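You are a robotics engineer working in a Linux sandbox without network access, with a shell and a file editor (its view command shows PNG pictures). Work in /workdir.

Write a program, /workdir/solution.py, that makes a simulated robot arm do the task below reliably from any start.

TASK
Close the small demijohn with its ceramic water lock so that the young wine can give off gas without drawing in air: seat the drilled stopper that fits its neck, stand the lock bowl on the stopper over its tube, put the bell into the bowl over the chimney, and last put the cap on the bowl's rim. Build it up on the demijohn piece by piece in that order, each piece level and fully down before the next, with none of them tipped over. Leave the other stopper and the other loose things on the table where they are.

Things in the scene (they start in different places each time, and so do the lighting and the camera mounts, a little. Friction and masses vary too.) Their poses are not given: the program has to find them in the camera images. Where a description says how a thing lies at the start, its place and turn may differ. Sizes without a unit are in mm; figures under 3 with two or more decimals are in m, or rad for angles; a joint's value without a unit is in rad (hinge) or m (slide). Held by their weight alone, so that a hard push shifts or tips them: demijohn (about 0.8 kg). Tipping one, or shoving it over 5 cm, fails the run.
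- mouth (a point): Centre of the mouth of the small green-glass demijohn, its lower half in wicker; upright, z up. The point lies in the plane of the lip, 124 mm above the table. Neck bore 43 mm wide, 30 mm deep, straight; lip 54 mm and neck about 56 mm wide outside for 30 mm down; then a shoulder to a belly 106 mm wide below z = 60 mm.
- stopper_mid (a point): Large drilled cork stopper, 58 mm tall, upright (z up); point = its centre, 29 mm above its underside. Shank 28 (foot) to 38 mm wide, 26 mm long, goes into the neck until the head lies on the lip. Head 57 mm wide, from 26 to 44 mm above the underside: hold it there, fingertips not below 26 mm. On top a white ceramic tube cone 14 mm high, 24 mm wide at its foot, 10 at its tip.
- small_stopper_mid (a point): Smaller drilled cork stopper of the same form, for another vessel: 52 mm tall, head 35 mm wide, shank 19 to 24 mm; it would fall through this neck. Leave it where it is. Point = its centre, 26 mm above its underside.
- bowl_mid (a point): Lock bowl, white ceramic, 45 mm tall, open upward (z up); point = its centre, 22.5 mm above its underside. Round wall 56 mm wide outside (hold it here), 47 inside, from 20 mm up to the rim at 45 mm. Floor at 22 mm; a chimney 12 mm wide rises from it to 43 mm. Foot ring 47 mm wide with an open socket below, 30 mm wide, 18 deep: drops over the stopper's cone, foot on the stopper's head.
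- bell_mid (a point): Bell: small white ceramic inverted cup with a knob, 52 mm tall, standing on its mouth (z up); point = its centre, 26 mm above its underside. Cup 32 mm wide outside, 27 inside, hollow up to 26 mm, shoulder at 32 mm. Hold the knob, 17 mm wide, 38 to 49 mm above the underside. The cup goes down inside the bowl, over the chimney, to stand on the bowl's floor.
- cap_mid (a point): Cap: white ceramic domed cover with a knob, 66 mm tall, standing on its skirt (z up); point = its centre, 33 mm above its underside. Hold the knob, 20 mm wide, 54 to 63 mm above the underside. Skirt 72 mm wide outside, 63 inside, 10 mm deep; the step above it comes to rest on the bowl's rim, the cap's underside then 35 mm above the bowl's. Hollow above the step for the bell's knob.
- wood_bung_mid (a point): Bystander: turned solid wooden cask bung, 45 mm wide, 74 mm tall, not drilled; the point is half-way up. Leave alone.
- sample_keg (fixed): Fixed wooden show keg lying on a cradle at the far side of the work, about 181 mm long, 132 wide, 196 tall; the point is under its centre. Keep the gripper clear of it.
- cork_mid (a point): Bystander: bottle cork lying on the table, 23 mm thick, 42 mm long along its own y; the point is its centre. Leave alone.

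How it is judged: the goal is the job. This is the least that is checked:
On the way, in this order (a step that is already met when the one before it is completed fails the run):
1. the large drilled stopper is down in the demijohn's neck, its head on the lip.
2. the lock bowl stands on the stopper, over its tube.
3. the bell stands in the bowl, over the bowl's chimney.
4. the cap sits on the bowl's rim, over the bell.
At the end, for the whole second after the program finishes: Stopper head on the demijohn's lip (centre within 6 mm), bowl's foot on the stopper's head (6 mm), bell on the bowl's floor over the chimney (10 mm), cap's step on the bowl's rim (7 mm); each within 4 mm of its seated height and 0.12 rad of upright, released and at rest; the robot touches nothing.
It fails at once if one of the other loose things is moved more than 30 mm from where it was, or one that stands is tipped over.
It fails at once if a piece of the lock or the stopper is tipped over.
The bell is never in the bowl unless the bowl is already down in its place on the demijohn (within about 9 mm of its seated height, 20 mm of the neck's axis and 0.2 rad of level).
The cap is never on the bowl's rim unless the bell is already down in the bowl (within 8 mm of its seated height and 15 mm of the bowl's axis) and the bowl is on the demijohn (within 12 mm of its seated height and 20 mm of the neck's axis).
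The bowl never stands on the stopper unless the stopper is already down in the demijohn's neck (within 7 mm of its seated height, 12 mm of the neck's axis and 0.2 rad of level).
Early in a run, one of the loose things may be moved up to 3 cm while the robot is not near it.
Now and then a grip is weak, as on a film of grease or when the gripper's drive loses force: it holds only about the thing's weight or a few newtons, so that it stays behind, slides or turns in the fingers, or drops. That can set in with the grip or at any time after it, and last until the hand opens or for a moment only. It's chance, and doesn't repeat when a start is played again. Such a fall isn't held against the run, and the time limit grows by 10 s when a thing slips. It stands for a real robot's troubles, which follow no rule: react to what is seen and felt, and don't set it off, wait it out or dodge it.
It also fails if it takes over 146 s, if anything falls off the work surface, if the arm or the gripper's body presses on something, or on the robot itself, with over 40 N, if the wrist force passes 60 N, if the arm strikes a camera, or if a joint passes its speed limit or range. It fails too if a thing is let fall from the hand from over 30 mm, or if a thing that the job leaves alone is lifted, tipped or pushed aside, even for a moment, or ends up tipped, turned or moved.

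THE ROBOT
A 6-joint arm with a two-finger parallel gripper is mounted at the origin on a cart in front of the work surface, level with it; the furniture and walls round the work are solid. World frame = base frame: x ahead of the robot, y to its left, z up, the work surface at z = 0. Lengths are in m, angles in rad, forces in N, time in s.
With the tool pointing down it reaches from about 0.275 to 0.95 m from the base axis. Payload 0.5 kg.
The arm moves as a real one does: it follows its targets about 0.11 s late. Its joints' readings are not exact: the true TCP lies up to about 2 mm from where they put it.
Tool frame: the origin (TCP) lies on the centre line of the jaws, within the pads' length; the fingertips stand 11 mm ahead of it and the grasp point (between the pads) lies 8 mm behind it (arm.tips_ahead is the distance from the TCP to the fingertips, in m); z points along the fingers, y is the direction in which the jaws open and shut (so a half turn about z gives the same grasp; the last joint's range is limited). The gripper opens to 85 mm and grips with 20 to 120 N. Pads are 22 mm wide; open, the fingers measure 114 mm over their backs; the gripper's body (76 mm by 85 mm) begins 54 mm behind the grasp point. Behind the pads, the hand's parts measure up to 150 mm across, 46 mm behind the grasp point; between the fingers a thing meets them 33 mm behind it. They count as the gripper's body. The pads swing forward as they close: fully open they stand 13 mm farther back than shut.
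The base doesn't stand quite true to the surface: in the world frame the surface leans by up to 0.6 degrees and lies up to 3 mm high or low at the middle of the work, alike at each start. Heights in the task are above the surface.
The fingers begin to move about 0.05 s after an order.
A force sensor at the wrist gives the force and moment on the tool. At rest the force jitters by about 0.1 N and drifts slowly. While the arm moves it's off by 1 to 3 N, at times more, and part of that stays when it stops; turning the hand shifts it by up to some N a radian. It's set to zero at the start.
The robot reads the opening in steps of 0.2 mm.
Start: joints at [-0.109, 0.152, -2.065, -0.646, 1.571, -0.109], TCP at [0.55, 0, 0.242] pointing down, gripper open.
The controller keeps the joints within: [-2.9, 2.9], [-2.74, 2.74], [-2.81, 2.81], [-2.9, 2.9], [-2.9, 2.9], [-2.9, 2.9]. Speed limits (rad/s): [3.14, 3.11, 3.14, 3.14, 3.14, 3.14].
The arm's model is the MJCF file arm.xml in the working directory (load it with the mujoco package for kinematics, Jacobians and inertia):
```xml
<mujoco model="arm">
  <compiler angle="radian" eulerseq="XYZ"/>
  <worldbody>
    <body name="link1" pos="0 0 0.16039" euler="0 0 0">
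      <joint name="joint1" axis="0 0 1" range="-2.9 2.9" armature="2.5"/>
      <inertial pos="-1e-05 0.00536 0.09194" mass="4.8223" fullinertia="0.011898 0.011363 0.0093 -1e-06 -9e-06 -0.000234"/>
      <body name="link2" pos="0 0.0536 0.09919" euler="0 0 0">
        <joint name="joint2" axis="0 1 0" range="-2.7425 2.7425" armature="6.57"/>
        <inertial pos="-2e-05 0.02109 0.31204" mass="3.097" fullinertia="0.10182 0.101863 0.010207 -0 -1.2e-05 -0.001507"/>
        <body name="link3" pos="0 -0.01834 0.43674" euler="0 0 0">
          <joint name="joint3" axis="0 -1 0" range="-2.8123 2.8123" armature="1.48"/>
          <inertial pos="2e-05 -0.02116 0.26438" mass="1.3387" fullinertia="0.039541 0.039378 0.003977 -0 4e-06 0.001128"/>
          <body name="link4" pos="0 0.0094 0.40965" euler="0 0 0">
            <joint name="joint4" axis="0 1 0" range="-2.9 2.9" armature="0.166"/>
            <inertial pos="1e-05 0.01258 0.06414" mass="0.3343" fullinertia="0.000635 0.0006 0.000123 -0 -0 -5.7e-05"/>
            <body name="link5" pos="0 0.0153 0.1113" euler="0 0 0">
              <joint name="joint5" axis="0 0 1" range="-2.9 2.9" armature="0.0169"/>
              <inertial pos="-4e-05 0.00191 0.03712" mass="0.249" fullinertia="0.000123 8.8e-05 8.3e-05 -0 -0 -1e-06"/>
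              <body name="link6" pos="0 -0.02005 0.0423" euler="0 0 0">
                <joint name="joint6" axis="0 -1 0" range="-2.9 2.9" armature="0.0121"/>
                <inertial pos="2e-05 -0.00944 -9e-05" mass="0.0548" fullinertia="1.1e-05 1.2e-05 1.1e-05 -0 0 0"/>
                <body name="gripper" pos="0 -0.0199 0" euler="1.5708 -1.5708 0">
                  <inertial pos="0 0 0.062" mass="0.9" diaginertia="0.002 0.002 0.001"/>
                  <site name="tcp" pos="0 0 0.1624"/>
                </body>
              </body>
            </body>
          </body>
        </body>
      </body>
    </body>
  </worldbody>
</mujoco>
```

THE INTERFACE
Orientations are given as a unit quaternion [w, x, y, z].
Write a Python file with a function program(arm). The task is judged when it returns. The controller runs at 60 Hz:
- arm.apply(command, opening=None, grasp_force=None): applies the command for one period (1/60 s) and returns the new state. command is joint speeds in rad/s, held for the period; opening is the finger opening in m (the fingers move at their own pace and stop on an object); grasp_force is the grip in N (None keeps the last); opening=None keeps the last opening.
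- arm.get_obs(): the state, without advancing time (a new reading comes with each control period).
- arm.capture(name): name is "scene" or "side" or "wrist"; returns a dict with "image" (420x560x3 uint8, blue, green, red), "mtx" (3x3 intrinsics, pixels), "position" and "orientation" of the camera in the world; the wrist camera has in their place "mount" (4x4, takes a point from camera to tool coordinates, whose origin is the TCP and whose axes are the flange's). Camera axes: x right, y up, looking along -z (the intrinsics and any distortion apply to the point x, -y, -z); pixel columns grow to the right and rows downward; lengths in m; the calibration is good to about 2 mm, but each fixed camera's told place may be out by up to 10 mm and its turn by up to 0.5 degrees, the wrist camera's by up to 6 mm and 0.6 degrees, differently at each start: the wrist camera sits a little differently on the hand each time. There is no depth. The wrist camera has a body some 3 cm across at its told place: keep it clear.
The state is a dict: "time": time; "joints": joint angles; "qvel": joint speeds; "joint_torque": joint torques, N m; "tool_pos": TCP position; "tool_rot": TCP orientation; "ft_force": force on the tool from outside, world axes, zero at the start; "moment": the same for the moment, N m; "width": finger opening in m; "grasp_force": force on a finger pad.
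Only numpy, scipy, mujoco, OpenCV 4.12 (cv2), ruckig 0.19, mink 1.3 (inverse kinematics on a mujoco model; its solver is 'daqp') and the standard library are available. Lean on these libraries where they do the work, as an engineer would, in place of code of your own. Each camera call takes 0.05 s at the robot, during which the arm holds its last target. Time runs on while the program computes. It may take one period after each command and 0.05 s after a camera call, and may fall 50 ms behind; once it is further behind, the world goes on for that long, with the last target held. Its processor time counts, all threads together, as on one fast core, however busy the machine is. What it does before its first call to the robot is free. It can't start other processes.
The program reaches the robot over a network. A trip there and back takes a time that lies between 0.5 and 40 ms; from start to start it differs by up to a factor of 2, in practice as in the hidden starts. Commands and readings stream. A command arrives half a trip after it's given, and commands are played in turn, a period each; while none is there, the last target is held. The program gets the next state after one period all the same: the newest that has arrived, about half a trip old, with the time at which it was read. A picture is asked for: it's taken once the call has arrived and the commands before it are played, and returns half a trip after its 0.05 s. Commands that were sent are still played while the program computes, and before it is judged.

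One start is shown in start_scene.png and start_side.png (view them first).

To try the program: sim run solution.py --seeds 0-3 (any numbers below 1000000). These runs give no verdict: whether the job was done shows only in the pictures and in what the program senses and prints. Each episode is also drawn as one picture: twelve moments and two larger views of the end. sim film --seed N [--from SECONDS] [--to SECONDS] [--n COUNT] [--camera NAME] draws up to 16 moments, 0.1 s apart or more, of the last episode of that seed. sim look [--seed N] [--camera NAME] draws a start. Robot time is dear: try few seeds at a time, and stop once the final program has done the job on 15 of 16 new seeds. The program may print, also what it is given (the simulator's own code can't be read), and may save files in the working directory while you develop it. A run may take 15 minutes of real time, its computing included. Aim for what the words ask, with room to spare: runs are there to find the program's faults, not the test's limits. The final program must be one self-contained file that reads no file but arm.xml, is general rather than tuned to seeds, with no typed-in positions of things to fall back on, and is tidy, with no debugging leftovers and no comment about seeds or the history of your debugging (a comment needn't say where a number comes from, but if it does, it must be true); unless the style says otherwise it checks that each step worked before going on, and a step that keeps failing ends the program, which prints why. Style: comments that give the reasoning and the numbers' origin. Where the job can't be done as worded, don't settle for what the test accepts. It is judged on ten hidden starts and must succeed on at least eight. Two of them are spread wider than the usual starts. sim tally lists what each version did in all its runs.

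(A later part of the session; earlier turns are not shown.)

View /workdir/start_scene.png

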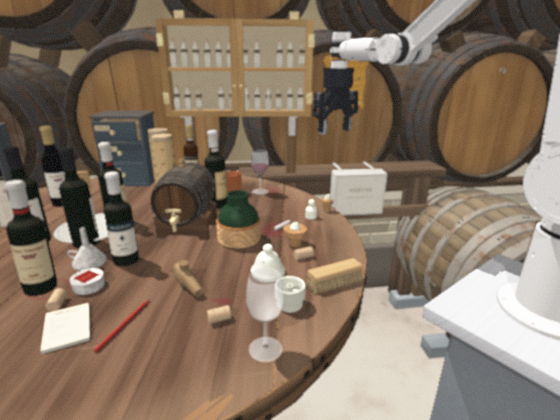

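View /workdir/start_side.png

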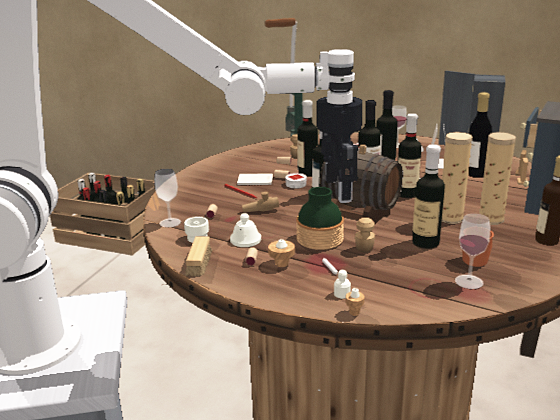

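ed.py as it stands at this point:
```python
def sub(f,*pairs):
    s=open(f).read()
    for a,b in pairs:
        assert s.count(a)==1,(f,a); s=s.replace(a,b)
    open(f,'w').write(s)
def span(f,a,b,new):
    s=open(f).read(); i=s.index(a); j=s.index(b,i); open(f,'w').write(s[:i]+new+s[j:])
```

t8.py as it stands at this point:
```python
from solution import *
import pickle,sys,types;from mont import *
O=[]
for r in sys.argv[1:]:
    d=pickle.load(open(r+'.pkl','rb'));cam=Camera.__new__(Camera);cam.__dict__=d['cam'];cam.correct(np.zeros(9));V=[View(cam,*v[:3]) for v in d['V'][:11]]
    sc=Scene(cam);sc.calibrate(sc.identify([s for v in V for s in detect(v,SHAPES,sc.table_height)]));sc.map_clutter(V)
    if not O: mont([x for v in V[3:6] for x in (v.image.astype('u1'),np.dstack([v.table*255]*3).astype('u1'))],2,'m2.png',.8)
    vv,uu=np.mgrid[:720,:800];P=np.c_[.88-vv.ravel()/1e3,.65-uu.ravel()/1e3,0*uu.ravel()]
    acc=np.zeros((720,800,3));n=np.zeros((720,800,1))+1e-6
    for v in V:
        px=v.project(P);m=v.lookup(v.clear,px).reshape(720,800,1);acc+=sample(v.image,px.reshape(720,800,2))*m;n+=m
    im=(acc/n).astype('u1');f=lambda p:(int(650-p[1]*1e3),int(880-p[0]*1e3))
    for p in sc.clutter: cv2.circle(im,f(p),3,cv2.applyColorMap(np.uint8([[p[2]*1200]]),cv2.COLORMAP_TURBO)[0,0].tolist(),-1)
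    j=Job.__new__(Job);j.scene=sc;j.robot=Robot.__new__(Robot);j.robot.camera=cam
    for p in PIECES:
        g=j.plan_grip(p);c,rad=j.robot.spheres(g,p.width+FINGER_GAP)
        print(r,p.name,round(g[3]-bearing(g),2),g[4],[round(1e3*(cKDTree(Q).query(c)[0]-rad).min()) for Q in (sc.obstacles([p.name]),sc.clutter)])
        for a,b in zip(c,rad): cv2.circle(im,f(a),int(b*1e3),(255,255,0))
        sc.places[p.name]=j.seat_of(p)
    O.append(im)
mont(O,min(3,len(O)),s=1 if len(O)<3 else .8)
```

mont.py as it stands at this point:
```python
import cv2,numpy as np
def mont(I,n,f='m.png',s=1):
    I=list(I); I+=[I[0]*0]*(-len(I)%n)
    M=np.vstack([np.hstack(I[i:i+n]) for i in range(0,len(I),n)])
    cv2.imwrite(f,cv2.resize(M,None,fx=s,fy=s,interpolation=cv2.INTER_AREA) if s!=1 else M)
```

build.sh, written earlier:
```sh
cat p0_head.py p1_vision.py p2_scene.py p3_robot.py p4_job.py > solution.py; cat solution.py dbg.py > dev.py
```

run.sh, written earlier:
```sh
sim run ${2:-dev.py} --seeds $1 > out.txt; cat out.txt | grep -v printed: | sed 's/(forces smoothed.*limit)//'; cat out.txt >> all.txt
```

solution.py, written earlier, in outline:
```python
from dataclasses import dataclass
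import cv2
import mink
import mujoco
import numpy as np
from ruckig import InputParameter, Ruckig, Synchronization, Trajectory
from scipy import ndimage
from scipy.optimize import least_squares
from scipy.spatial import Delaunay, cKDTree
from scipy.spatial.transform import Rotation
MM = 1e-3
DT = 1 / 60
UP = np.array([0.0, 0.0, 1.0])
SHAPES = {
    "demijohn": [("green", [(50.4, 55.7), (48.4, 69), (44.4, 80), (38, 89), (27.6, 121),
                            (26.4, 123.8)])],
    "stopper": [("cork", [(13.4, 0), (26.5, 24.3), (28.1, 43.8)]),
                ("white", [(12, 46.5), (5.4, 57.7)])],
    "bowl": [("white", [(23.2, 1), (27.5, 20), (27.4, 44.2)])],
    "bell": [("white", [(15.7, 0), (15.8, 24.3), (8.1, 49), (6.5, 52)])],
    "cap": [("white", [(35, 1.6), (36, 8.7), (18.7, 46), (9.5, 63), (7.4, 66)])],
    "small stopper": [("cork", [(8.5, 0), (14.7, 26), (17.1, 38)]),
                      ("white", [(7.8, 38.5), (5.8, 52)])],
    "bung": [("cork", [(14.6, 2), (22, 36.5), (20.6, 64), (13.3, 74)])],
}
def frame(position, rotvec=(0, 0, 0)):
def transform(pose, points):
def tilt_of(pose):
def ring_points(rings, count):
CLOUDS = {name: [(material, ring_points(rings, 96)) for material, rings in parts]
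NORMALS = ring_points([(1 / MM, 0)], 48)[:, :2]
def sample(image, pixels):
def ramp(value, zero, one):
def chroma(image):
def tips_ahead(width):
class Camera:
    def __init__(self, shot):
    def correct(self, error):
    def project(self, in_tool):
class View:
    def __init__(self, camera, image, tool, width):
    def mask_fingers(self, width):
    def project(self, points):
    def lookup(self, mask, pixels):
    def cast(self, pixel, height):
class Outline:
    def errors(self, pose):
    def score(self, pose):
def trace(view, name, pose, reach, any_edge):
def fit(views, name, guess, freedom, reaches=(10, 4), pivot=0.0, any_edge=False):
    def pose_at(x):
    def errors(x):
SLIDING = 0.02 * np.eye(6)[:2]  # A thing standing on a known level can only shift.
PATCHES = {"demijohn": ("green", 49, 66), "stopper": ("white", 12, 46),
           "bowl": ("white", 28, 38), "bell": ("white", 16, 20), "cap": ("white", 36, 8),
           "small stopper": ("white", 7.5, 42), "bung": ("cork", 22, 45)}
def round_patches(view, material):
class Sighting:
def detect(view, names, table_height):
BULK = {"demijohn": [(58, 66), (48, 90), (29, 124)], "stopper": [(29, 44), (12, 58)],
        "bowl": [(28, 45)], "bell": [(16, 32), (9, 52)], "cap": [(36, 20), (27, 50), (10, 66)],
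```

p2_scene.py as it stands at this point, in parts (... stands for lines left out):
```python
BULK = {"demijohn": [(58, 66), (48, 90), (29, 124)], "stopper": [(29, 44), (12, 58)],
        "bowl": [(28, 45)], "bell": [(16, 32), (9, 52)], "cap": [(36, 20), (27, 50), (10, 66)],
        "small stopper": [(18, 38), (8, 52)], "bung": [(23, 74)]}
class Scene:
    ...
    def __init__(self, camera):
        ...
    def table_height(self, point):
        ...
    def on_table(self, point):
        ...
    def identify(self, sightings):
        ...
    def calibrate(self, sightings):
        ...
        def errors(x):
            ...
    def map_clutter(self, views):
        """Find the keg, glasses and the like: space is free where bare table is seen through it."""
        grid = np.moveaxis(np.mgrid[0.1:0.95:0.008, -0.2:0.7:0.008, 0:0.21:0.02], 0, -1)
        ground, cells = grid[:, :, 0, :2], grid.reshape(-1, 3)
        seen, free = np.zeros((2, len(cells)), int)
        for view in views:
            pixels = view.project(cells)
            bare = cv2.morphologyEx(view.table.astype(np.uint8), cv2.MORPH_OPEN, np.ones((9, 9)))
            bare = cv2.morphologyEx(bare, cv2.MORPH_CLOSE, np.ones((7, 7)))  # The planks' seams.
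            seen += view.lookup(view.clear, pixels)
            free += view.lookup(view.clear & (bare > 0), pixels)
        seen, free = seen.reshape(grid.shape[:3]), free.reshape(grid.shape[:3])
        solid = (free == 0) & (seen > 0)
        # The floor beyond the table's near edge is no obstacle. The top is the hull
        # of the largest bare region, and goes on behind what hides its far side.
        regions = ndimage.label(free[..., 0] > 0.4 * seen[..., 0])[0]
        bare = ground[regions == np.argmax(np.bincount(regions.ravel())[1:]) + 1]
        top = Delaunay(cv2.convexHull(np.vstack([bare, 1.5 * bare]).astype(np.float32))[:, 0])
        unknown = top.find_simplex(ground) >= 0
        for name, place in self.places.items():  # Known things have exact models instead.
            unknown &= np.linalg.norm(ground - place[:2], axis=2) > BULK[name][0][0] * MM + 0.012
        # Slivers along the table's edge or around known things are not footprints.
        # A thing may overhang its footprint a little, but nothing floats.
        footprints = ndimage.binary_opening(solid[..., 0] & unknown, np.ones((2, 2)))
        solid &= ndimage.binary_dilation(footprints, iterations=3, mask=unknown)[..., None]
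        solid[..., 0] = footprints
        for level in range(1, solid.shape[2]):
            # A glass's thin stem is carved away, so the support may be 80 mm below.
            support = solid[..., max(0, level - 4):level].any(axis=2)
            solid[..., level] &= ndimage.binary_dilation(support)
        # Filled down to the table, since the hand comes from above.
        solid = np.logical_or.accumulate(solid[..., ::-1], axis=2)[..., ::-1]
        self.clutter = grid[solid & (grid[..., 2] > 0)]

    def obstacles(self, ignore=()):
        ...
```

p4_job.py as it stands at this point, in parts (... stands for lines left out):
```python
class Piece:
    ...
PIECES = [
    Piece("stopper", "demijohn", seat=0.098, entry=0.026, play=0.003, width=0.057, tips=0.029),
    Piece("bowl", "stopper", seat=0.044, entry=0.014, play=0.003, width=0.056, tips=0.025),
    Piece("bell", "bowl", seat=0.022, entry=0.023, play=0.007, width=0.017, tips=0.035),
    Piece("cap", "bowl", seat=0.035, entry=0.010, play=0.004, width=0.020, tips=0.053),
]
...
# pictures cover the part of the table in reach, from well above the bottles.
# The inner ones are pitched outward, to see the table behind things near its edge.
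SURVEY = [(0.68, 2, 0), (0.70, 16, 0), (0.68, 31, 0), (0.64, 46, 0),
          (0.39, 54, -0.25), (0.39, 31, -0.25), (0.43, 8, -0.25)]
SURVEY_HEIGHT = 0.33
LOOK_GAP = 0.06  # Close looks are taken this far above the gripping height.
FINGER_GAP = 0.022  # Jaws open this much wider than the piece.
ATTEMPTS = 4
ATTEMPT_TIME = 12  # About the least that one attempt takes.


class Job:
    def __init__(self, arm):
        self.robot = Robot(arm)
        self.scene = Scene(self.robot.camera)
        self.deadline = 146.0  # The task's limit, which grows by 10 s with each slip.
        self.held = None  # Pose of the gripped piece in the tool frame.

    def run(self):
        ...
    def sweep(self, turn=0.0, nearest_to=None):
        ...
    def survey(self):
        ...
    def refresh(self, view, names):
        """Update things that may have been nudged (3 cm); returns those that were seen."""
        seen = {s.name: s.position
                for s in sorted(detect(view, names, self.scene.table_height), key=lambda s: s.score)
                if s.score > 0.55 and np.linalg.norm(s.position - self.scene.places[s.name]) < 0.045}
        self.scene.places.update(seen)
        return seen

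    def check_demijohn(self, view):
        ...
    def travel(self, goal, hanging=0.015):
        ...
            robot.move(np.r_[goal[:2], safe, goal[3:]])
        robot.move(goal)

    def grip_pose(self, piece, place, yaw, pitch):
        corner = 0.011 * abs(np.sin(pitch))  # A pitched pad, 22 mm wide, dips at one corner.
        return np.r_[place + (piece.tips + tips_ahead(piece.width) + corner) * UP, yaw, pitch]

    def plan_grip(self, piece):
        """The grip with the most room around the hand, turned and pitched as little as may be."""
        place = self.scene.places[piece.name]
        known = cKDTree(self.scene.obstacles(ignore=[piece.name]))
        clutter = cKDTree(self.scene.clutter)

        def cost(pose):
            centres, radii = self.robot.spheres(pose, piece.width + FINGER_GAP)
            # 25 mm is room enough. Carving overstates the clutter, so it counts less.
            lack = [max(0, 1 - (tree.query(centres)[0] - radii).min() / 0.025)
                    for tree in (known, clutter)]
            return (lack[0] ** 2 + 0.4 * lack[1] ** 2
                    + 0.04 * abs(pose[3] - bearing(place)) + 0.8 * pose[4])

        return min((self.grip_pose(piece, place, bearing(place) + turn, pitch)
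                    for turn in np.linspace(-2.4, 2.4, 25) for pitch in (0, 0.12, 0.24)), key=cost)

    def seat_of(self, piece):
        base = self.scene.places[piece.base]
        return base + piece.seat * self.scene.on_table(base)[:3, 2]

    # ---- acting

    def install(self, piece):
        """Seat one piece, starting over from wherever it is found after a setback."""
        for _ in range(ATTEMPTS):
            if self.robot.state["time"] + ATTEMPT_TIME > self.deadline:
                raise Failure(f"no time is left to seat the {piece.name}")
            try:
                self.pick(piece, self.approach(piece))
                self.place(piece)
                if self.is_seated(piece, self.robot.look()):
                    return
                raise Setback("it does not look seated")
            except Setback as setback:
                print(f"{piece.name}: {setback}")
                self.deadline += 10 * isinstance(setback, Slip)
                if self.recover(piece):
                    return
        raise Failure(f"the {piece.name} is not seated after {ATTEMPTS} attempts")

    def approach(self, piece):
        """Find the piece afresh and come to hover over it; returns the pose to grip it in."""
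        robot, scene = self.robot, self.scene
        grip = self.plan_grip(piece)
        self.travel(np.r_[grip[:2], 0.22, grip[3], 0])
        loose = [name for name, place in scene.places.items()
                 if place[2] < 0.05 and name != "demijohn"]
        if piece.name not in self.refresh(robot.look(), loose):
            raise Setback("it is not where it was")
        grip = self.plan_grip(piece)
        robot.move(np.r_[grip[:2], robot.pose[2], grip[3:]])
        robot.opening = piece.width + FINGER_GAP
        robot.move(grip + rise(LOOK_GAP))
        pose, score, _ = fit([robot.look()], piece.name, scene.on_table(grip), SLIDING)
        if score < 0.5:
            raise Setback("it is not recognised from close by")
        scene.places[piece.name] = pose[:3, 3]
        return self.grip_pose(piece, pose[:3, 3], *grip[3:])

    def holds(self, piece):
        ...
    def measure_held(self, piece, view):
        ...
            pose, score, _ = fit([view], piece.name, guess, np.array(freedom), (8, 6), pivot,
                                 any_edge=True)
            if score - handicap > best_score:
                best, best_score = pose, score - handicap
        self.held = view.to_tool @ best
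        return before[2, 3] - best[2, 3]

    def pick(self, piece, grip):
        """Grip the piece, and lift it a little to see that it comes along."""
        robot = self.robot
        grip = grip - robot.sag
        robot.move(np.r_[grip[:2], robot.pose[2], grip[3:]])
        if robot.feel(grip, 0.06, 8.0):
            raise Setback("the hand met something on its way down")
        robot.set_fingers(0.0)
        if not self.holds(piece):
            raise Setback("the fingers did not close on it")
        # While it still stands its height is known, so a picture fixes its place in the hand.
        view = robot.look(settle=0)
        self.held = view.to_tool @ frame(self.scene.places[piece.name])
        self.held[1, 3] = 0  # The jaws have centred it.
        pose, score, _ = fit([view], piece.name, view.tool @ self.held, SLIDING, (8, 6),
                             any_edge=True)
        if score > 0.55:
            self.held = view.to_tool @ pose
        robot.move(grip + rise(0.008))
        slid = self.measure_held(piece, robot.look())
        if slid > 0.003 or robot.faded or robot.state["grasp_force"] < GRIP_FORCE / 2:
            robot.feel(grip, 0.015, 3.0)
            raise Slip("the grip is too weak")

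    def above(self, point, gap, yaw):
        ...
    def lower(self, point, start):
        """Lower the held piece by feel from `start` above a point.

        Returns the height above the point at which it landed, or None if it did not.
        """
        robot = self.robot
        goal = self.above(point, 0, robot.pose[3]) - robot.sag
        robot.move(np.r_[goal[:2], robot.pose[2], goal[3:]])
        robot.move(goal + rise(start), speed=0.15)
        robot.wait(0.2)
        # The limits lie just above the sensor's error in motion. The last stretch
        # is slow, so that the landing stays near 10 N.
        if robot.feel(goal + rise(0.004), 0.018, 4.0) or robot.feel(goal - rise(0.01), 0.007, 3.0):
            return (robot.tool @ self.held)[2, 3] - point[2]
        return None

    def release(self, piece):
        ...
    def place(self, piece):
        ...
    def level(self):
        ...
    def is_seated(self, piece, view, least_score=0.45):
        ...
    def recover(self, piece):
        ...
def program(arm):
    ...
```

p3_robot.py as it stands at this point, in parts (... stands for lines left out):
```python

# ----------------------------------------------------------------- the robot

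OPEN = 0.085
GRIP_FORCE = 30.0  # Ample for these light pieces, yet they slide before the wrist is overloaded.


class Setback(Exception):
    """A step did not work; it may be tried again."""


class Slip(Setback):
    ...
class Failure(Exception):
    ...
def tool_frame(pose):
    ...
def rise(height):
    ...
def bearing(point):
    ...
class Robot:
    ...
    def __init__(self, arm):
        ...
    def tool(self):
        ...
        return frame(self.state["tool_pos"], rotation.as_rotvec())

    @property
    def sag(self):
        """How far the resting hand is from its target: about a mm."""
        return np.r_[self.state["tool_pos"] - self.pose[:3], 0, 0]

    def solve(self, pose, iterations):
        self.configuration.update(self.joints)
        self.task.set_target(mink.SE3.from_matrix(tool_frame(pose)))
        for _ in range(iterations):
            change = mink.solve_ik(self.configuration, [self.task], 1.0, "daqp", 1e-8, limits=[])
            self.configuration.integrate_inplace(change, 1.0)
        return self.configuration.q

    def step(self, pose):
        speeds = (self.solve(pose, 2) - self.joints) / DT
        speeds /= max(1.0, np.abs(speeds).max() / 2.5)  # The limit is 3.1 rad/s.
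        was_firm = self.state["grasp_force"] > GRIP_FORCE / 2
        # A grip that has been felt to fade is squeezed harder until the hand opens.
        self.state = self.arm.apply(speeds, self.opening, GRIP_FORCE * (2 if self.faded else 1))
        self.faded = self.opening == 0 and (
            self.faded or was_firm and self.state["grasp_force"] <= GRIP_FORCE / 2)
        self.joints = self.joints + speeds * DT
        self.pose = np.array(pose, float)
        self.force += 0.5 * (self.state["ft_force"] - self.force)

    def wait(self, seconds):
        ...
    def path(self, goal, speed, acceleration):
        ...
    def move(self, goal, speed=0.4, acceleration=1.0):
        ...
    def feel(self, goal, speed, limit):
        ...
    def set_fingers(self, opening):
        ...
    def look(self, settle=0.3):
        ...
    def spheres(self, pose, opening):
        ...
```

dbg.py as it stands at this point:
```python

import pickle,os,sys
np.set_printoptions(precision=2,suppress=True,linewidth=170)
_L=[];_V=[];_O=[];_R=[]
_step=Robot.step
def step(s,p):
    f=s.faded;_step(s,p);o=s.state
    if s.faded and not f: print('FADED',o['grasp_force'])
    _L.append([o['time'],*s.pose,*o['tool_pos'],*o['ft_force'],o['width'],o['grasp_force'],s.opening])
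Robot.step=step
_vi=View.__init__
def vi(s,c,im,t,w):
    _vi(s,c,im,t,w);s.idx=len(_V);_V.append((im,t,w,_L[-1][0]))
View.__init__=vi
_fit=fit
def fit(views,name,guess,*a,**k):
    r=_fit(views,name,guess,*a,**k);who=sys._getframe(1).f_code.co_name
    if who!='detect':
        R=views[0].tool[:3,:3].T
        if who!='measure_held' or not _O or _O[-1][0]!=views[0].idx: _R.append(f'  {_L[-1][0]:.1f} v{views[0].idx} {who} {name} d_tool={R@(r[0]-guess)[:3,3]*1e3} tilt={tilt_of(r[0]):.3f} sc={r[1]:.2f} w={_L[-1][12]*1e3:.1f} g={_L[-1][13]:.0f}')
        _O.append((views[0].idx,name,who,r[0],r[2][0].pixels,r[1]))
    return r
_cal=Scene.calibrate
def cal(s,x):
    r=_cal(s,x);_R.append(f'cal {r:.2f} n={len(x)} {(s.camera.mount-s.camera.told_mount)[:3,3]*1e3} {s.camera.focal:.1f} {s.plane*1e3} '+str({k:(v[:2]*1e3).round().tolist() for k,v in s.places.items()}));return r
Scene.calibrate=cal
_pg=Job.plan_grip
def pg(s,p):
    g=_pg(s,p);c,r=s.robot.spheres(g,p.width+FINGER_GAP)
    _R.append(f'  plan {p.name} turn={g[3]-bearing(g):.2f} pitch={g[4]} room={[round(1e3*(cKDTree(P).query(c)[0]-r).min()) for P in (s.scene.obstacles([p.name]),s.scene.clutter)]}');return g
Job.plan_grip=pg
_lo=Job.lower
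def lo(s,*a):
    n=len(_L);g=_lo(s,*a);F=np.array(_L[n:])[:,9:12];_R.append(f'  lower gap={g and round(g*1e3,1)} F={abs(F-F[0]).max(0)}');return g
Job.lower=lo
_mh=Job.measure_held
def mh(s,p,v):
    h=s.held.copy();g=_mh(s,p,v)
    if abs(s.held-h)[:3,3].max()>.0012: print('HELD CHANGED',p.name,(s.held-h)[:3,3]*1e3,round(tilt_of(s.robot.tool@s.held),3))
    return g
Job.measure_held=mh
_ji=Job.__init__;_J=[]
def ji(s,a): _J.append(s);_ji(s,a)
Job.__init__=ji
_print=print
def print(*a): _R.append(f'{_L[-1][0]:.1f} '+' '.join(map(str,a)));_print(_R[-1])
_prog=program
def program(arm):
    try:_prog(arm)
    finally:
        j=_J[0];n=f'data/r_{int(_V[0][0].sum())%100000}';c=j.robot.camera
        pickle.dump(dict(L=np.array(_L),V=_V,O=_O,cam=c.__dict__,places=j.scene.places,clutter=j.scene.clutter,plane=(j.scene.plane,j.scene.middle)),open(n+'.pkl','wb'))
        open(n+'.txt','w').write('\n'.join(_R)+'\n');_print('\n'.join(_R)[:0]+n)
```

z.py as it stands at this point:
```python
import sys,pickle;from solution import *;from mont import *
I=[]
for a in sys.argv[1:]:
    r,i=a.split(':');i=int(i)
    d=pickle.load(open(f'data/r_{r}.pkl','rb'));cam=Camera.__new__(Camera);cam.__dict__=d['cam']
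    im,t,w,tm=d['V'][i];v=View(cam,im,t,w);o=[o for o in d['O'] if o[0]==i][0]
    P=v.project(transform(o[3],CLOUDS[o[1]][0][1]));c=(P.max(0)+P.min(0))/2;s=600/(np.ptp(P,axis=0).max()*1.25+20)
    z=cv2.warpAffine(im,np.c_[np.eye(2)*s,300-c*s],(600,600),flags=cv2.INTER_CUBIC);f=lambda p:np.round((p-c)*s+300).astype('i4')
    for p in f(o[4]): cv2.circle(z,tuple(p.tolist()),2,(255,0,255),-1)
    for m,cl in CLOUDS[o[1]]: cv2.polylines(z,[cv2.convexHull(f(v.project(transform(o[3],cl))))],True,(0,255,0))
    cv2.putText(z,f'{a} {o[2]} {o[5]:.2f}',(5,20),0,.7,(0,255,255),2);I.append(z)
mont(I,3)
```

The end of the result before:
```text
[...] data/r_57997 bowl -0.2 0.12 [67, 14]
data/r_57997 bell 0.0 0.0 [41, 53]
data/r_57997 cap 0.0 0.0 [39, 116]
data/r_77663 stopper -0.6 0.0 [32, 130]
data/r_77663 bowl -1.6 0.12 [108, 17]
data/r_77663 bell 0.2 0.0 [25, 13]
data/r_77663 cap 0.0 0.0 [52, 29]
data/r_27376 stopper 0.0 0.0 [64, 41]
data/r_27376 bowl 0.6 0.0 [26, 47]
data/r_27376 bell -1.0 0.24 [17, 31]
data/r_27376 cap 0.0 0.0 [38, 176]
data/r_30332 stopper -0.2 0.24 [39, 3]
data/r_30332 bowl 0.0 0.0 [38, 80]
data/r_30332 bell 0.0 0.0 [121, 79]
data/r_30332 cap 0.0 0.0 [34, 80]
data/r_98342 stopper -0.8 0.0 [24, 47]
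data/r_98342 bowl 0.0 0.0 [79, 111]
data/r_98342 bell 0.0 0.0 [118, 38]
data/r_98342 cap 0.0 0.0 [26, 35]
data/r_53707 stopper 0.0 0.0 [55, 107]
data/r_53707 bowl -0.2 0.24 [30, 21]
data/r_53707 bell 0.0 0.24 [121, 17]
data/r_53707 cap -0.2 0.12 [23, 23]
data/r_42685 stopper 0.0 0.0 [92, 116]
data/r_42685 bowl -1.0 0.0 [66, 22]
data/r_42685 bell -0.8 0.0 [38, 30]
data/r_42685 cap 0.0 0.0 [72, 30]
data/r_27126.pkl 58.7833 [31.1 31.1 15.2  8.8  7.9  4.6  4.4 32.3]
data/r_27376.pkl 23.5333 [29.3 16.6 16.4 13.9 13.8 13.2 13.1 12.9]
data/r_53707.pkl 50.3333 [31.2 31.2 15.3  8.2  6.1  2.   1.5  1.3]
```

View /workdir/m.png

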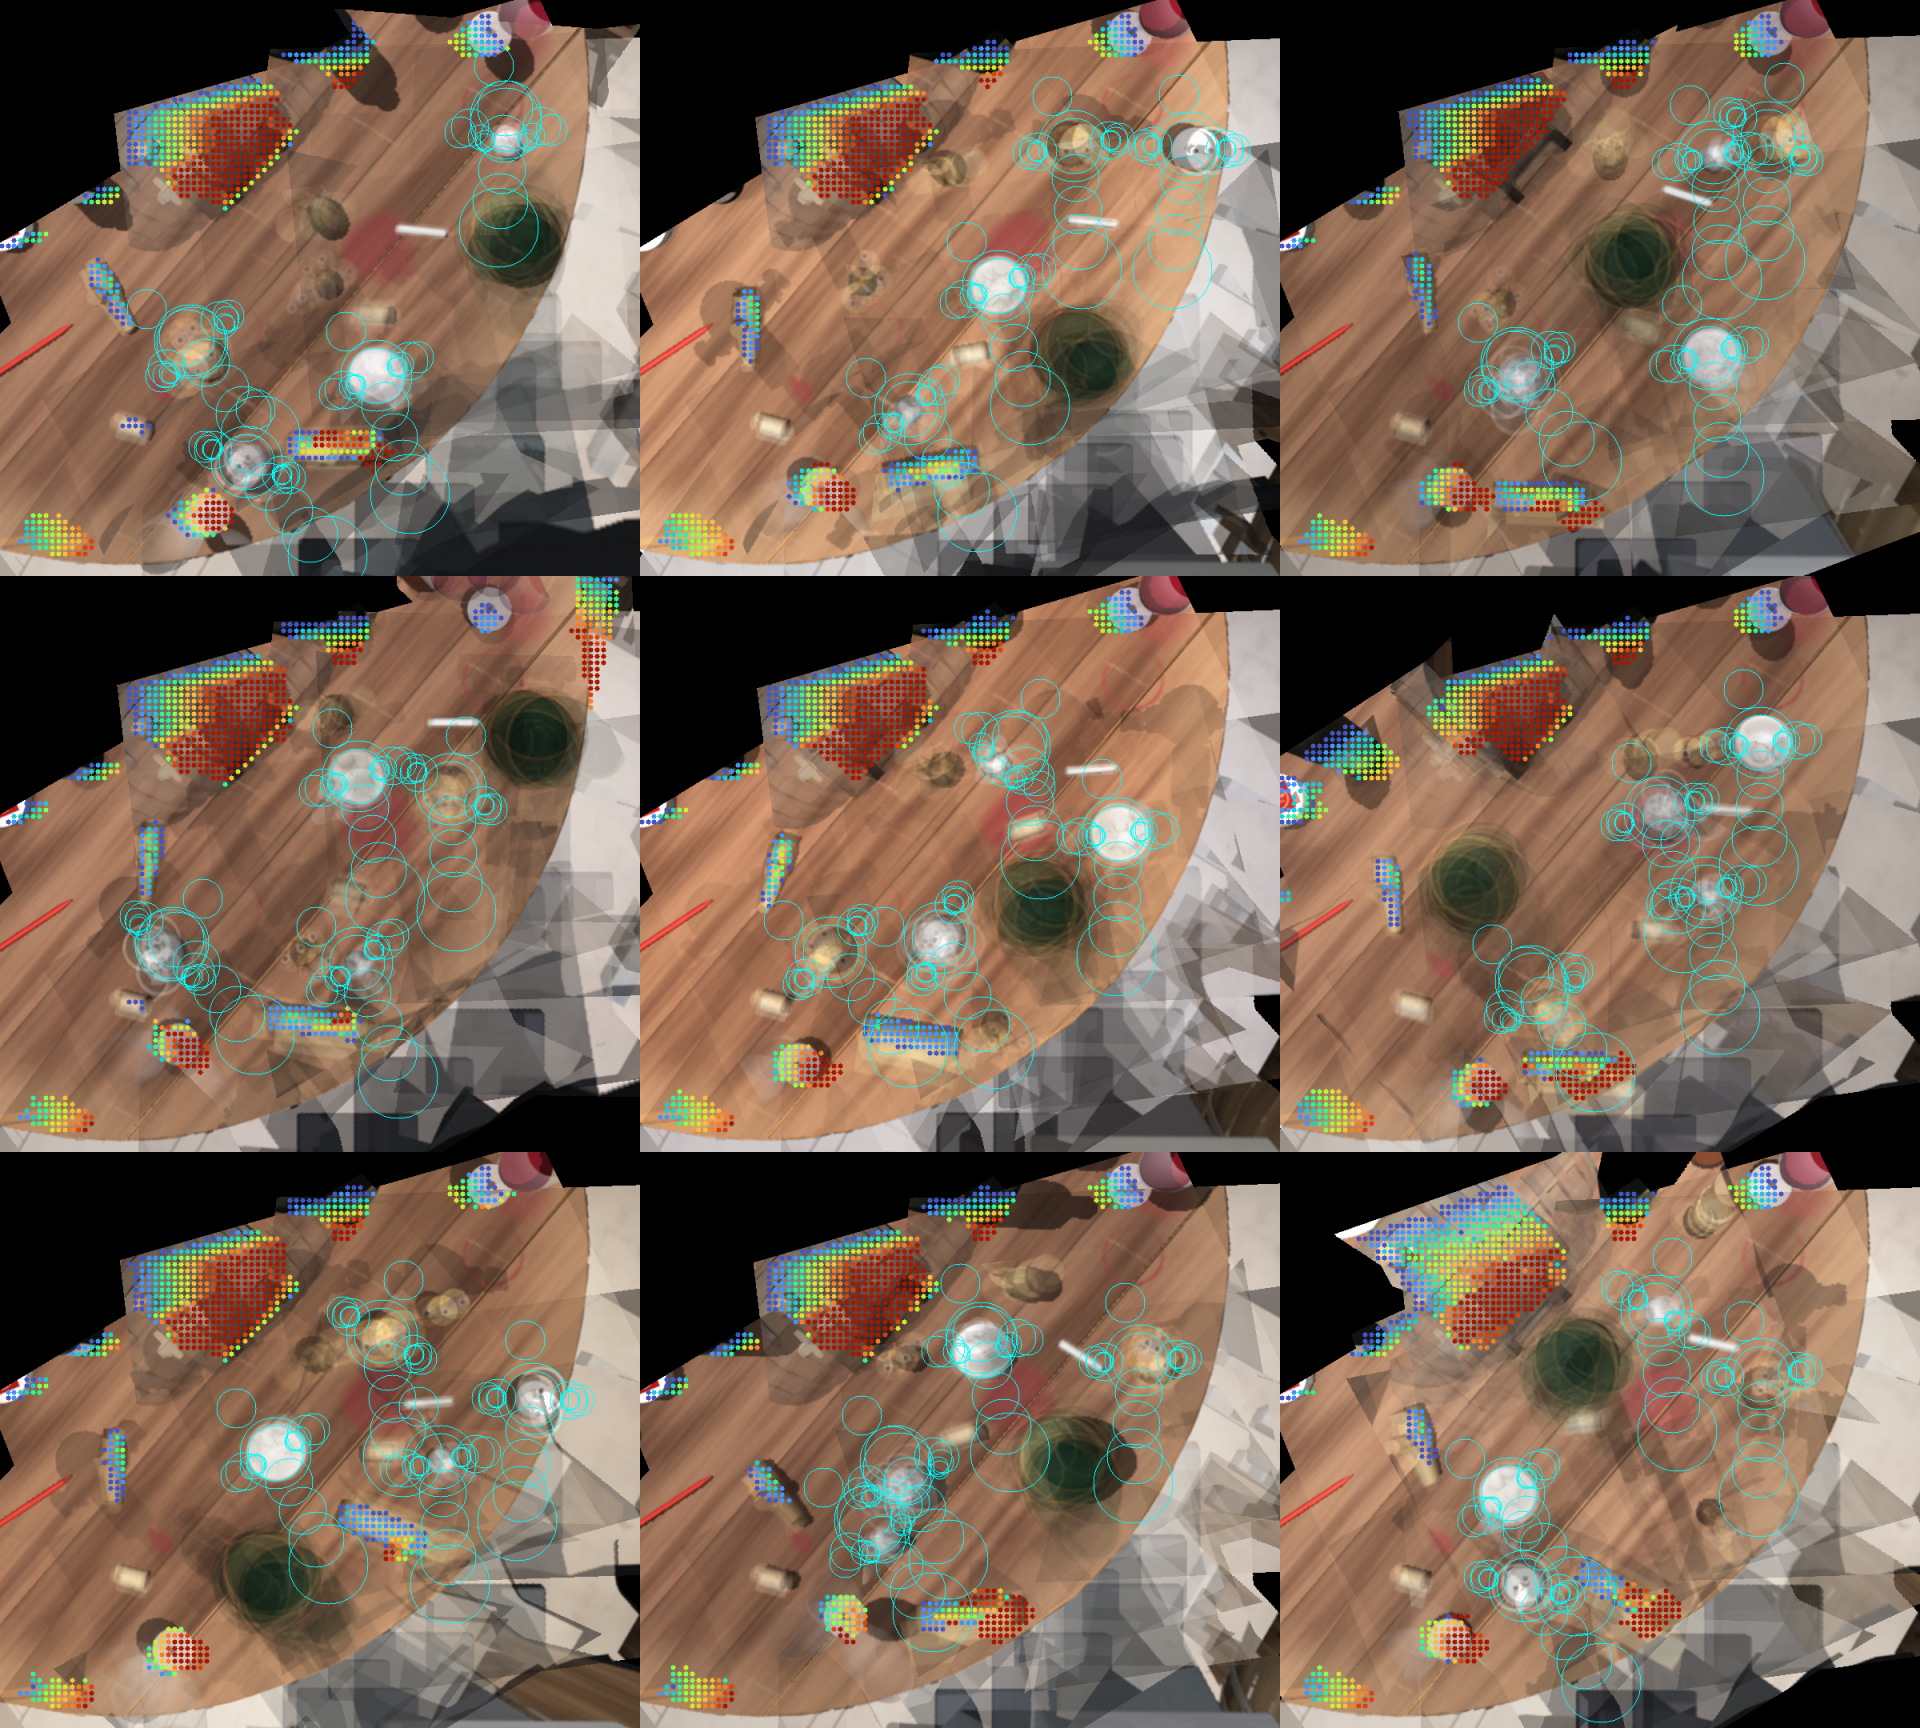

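```bash
cd /workdir; python - <<'E'
from ed import *
sub('p2_scene.py',('solid = (free == 0) & (seen > 0)','solid = (free == 0) & (seen[..., :1] > 0)  # What is unseen above a footprint counts.'))
span('p4_job.py','    def plan_grip','    def seat_of','''    def plan_grip(self, piece):
        """The grip with the most room around the hand, and whether even that one is tight."""
        place = self.scene.places[piece.name]
        trees = [cKDTree(self.scene.obstacles(ignore=[piece.name])), cKDTree(self.scene.clutter)]

        def room(pose):
            centres, radii = self.robot.spheres(pose, piece.width + FINGER_GAP)
            return np.array([tree.query(centres, distance_upper_bound=0.08)[0] - radii
                             for tree in trees])

        def cost(pose):
            # 25 mm is room enough. Carving overstates the clutter, so it counts less.
            # Turning and pitching cost a little, a grip that has hit something a lot.
            known, clutter = (np.maximum(0, 1 - room(pose) / 0.025) ** 2).sum(1)
            blocked = any(abs(pose[3] - yaw) < 0.4 for yaw in self.blocked_yaws)
            return (known + 0.5 * clutter + 0.05 * abs(pose[3] - bearing(place)) + pose[4]
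                    + 10 * blocked)

        best = min((self.grip_pose(piece, place, bearing(place) + turn, pitch)
                    for turn in np.linspace(-2.4, 2.4, 25) for pitch in (0, 0.12, 0.24)), key=cost)
        return best, room(best).min() < 0.012

''')
span('p4_job.py','    def approach','        pose, score, _ = fit([robot.look()]','''    def descend(self, goal, speed):
        self.robot.wait(0.15)  # The force reading settles before it is taken as the reference.
        if self.robot.feel(goal, speed, 6.0):
            self.blocked_yaws.append(goal[3])
            raise Setback("the hand met something on its way down")

    def approach(self, piece):
        """Find the piece afresh and bring the open fingers down around it."""
        robot, scene = self.robot, self.scene
        grip, _ = self.plan_grip(piece)
        self.travel(np.r_[grip[:2], 0.22, grip[3], 0])  # High enough to see its neighbours too.
        loose = [name for name, place in scene.places.items()
                 if place[2] < 0.05 and name != "demijohn"]
        if piece.name not in self.refresh(robot.look(), loose):
            raise Setback("it is not where it was")
        grip, tight = self.plan_grip(piece)
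        robot.opening = piece.width + FINGER_GAP
        robot.move(np.r_[grip[:2], robot.pose[2], grip[3:]])
        self.descend(grip + rise(LOOK_GAP), CAREFUL_SPEED if tight else 0.2)
''')
sub('p4_job.py',
('''        return self.grip_pose(piece, pose[:3, 3], *grip[3:])
''','''        grip = self.grip_pose(piece, pose[:3, 3], *grip[3:]) - robot.sag
        robot.move(np.r_[grip[:2], robot.pose[2], grip[3:]])
        self.descend(grip, CAREFUL_SPEED if tight else 0.06)
'''),
('def pick(self, piece, grip):','def pick(self, piece):'),
('''        robot = self.robot
        grip = grip - robot.sag
        robot.move(np.r_[grip[:2], robot.pose[2], grip[3:]])
        if robot.feel(grip, 0.06, 8.0):
            raise Setback("the hand met something on its way down")
''','''        robot, grip = self.robot, self.robot.pose
'''),
('''                self.pick(piece, self.approach(piece))
''','''                self.approach(piece)
                self.pick(piece)
'''),
('''        for _ in range(ATTEMPTS):
''','''        self.blocked_yaws.clear()
        for _ in range(ATTEMPTS):
'''),
('''        self.held = None ''','''        self.blocked_yaws = []  # Hand directions that hit something on the way to this piece.
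        self.held = None '''),
('''        grip = self.plan_grip(piece)
        self.travel(self.above(home''','''        grip, _ = self.plan_grip(piece)
        self.travel(self.above(home'''),
('ATTEMPTS = 4\n','CAREFUL_SPEED = 0.025  # In tight places, so that a touch is felt before it becomes a blow.\nATTEMPTS = 4\n'),
('''        seen = {s.name: s.position
                for s in sorted(detect(view, names, self.scene.table_height), key=lambda s: s.score)
                if s.score > 0.55 and np.linalg.norm(s.position - self.scene.places[s.name]) < 0.045}
        self.scene.places.update(seen)''','''        scene = self.scene
        seen = {s.name: s.position
                for s in sorted(detect(view, names, scene.table_height), key=lambda s: s.score)
                if s.score > 0.55 and np.linalg.norm(s.position - scene.places[s.name]) < 0.045}
        scene.places.update(seen)'''))
sub('p3_robot.py',('# Ample for these light pieces, yet they slide before the wrist is overloaded.','# Ample for these light pieces.'),
('def solve(self, pose, iterations):','def solve(self, pose):'),('range(iterations):',"range(2):  # Enough, as one period's step is small."),('self.solve(pose, 2)','self.solve(pose)'))
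sub('dbg.py',('g=_pg(s,p);','g,t=_pg(s,p);'),("]}');return g\nJob.plan","]}');return g,t\nJob.plan"))
E
sh build.sh; python t8.py data/r_{33404,57997,77663,30332,53707,42685}; python - <<'E'
from solution import *
import pickle;from mont import *
I=[]
for r,ii in((57997,(1,2,7,8)),(42685,(1,2,7,8)),(33404,(0,1,4,5))):
    d=pickle.load(open(f'data/r_{r}.pkl','rb'));cam=Camera.__new__(Camera);cam.__dict__=d['cam'];cam.correct(np.zeros(9));V=[View(cam,*v[:3]) for v in d['V'][:11]]
    sc=Scene(cam);sc.calibrate(sc.identify([s for v in V for s in detect(v,SHAPES,sc.table_height)]));sc.map_clutter(V)
    for i in ii:
        im=V[i].image.astype('u1');im[V[i].table,1]=200
        for p in V[i].project(sc.clutter): cv2.circle(im,tuple(np.clip(p,-99,999).astype(int).tolist()),1,(255,0,255))
        I.append(im)
mont(I,4,s=.8)
E
```

View /workdir/m.png

```text
Traceback (most recent call last):
  File "/workdir/t8.py", line 16, in <module>
    g=j.plan_grip(p);c,rad=j.robot.spheres(g,p.width+FINGER_GAP)
  File "/workdir/solution.py", line 716, in plan_grip
    best = min((self.grip_pose(piece, place, bearing(place) + turn, pitch)
  File "/workdir/solution.py", line 712, in cost
    blocked = any(abs(pose[3] - yaw) < 0.4 for yaw in self.blocked_yaws)
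                                                      ^^^^^^^^^^^^^^^^^
AttributeError: 'Job' object has no attribute 'blocked_yaws'
```

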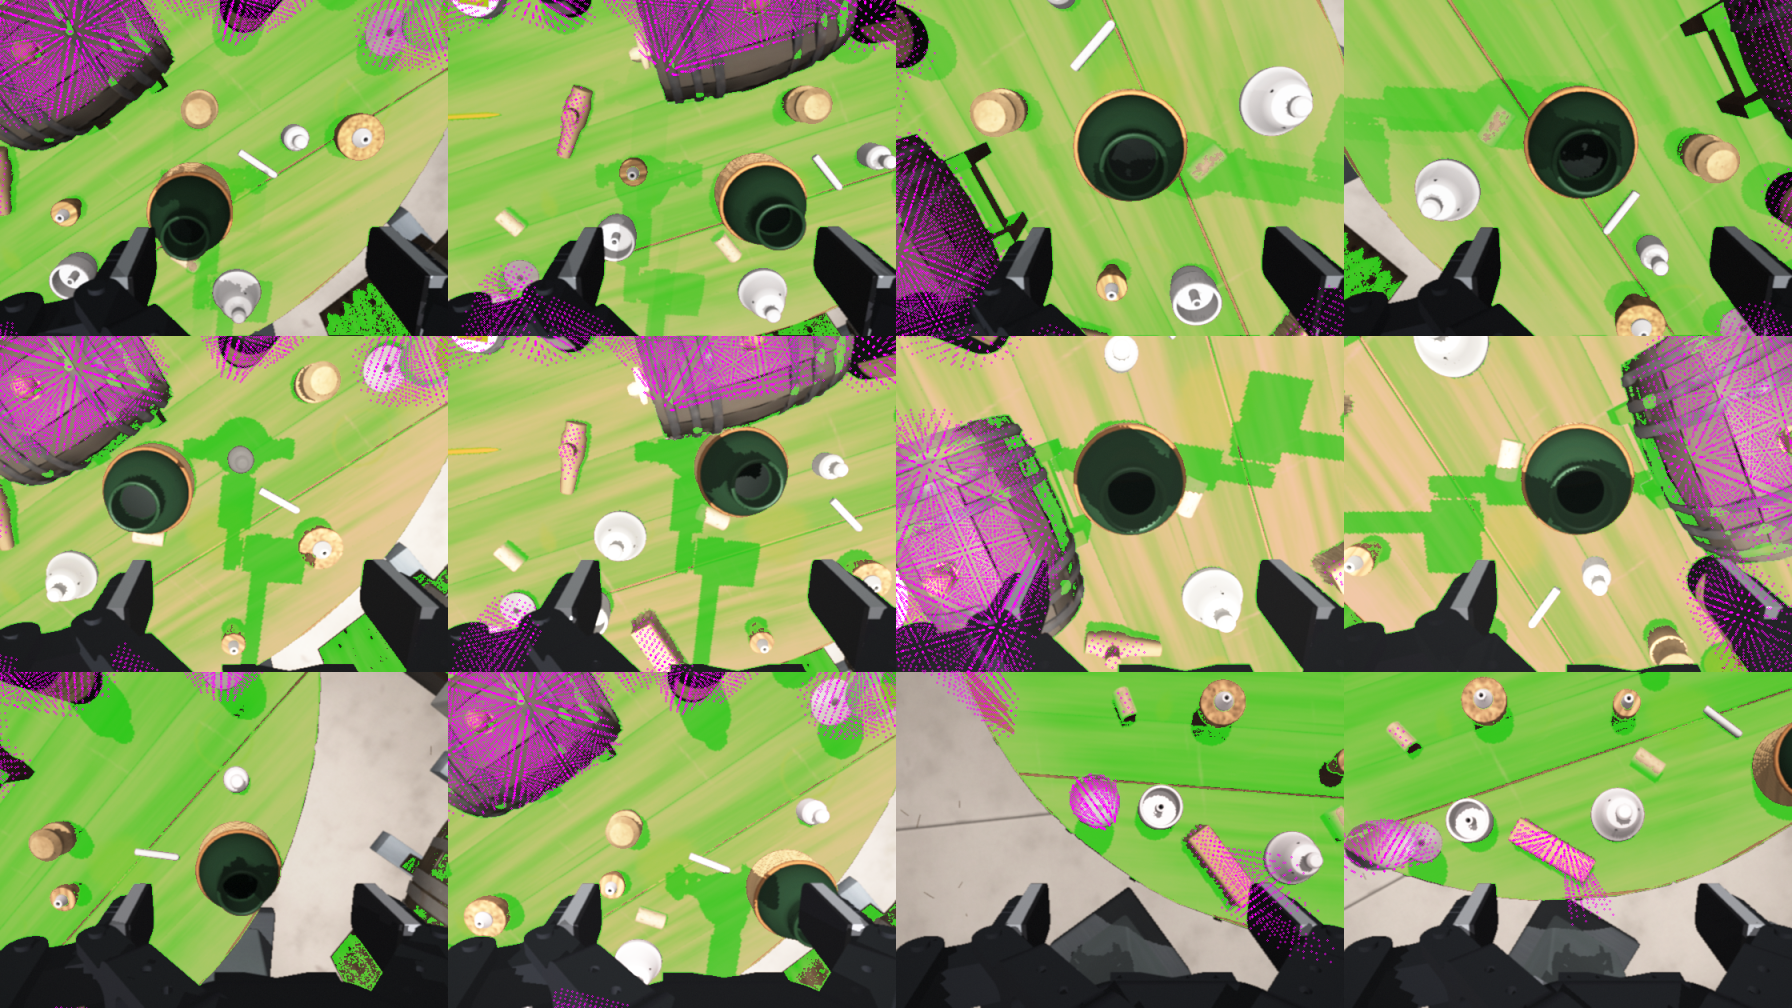

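```bash
cd /workdir; python - <<'E'
from ed import *
sub('p2_scene.py',
('''        # A thing may overhang its footprint a little, but nothing floats.
''',''),
('''        solid &= ndimage.binary_dilation(footprints, iterations=3, mask=unknown)[..., None]
''','''        # Nothing floats, but a thing may overhang its footprint: a large one, like the keg, more.
        large = ndimage.binary_opening(footprints, iterations=4)
        bases = footprints | ndimage.binary_dilation(large, iterations=7)
        solid &= (ndimage.binary_dilation(bases, iterations=3) & unknown)[..., None]
'''),('ndimage.binary_dilation(support)','ndimage.binary_dilation(support, iterations=2)'))
sub('t8.py',('g=j.plan_grip(p);','j.blocked_yaws=[];g,_=j.plan_grip(p);'))
E
sh build.sh; python t8.py data/r_{33404,57997,77663,30332,53707,42685}; sh run.sh 102; grep plan $(grep -o 'data/r_[0-9]*' out.txt).txt
```

View /workdir/m.png

```text
data/r_33404 stopper 0.0 0.12 [104, 21]
data/r_33404 bowl -1.6 0.0 [135, 1]
data/r_33404 bell -0.6 0.24 [25, 14]
data/r_33404 cap 0.0 0.12 [114, 19]
data/r_57997 stopper 1.0 0.0 [24, 20]
data/r_57997 bowl 0.0 0.24 [56, 36]
data/r_57997 bell 0.0 0.0 [41, 42]
data/r_57997 cap 0.0 0.0 [39, 112]
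data/r_77663 stopper -0.6 0.0 [32, 130]
data/r_77663 bowl -0.8 0.24 [96, 23]
data/r_77663 bell -1.4 0.12 [23, 23]
data/r_77663 cap 0.0 0.0 [52, 27]
data/r_30332 stopper -0.4 0.24 [35, 2]
data/r_30332 bowl 0.0 0.0 [38, 80]
data/r_30332 bell 0.0 0.0 [121, 79]
data/r_30332 cap 0.0 0.0 [34, 33]
data/r_53707 stopper 0.0 0.0 [55, 72]
data/r_53707 bowl -0.2 0.24 [30, 21]
data/r_53707 bell 0.0 0.24 [121, 17]
data/r_53707 cap -0.2 0.12 [23, 21]
data/r_42685 stopper 0.0 0.0 [92, 104]
data/r_42685 bowl -1.0 0.0 [66, 22]
data/r_42685 bell -0.8 0.0 [38, 29]
data/r_42685 cap 0.0 0.0 [72, 30]
seed 102: ran (85.22 s, 0.86 s of it while the program computed)
  peaks : {'wrist_N': 22.59, 'joint_speed': 0.62}
    33.8 stopper: seated after 34 s
    55.2 bowl: seated after 55 s
    69.5 bell: seated after 70 s
    83.9 cap: seated after 84 s
    83.9 The water lock is built.
    data/r_33404
seed 102 drawn, picture: /workdir/pics/film_27_102.png
1 run
  plan stopper turn=0.00 pitch=0.12 room=[104, 21]
  plan stopper turn=0.00 pitch=0.12 room=[104, 21]
  plan bowl turn=-1.60 pitch=0.0 room=[136, 1]
  plan bowl turn=-1.60 pitch=0.0 room=[135, 1]
  plan bell turn=-0.60 pitch=0.24 room=[25, 14]
  plan bell turn=-0.60 pitch=0.24 room=[25, 14]
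  plan cap turn=0.00 pitch=0.12 room=[114, 19]
  plan cap turn=0.00 pitch=0.12 room=[114, 19]
```

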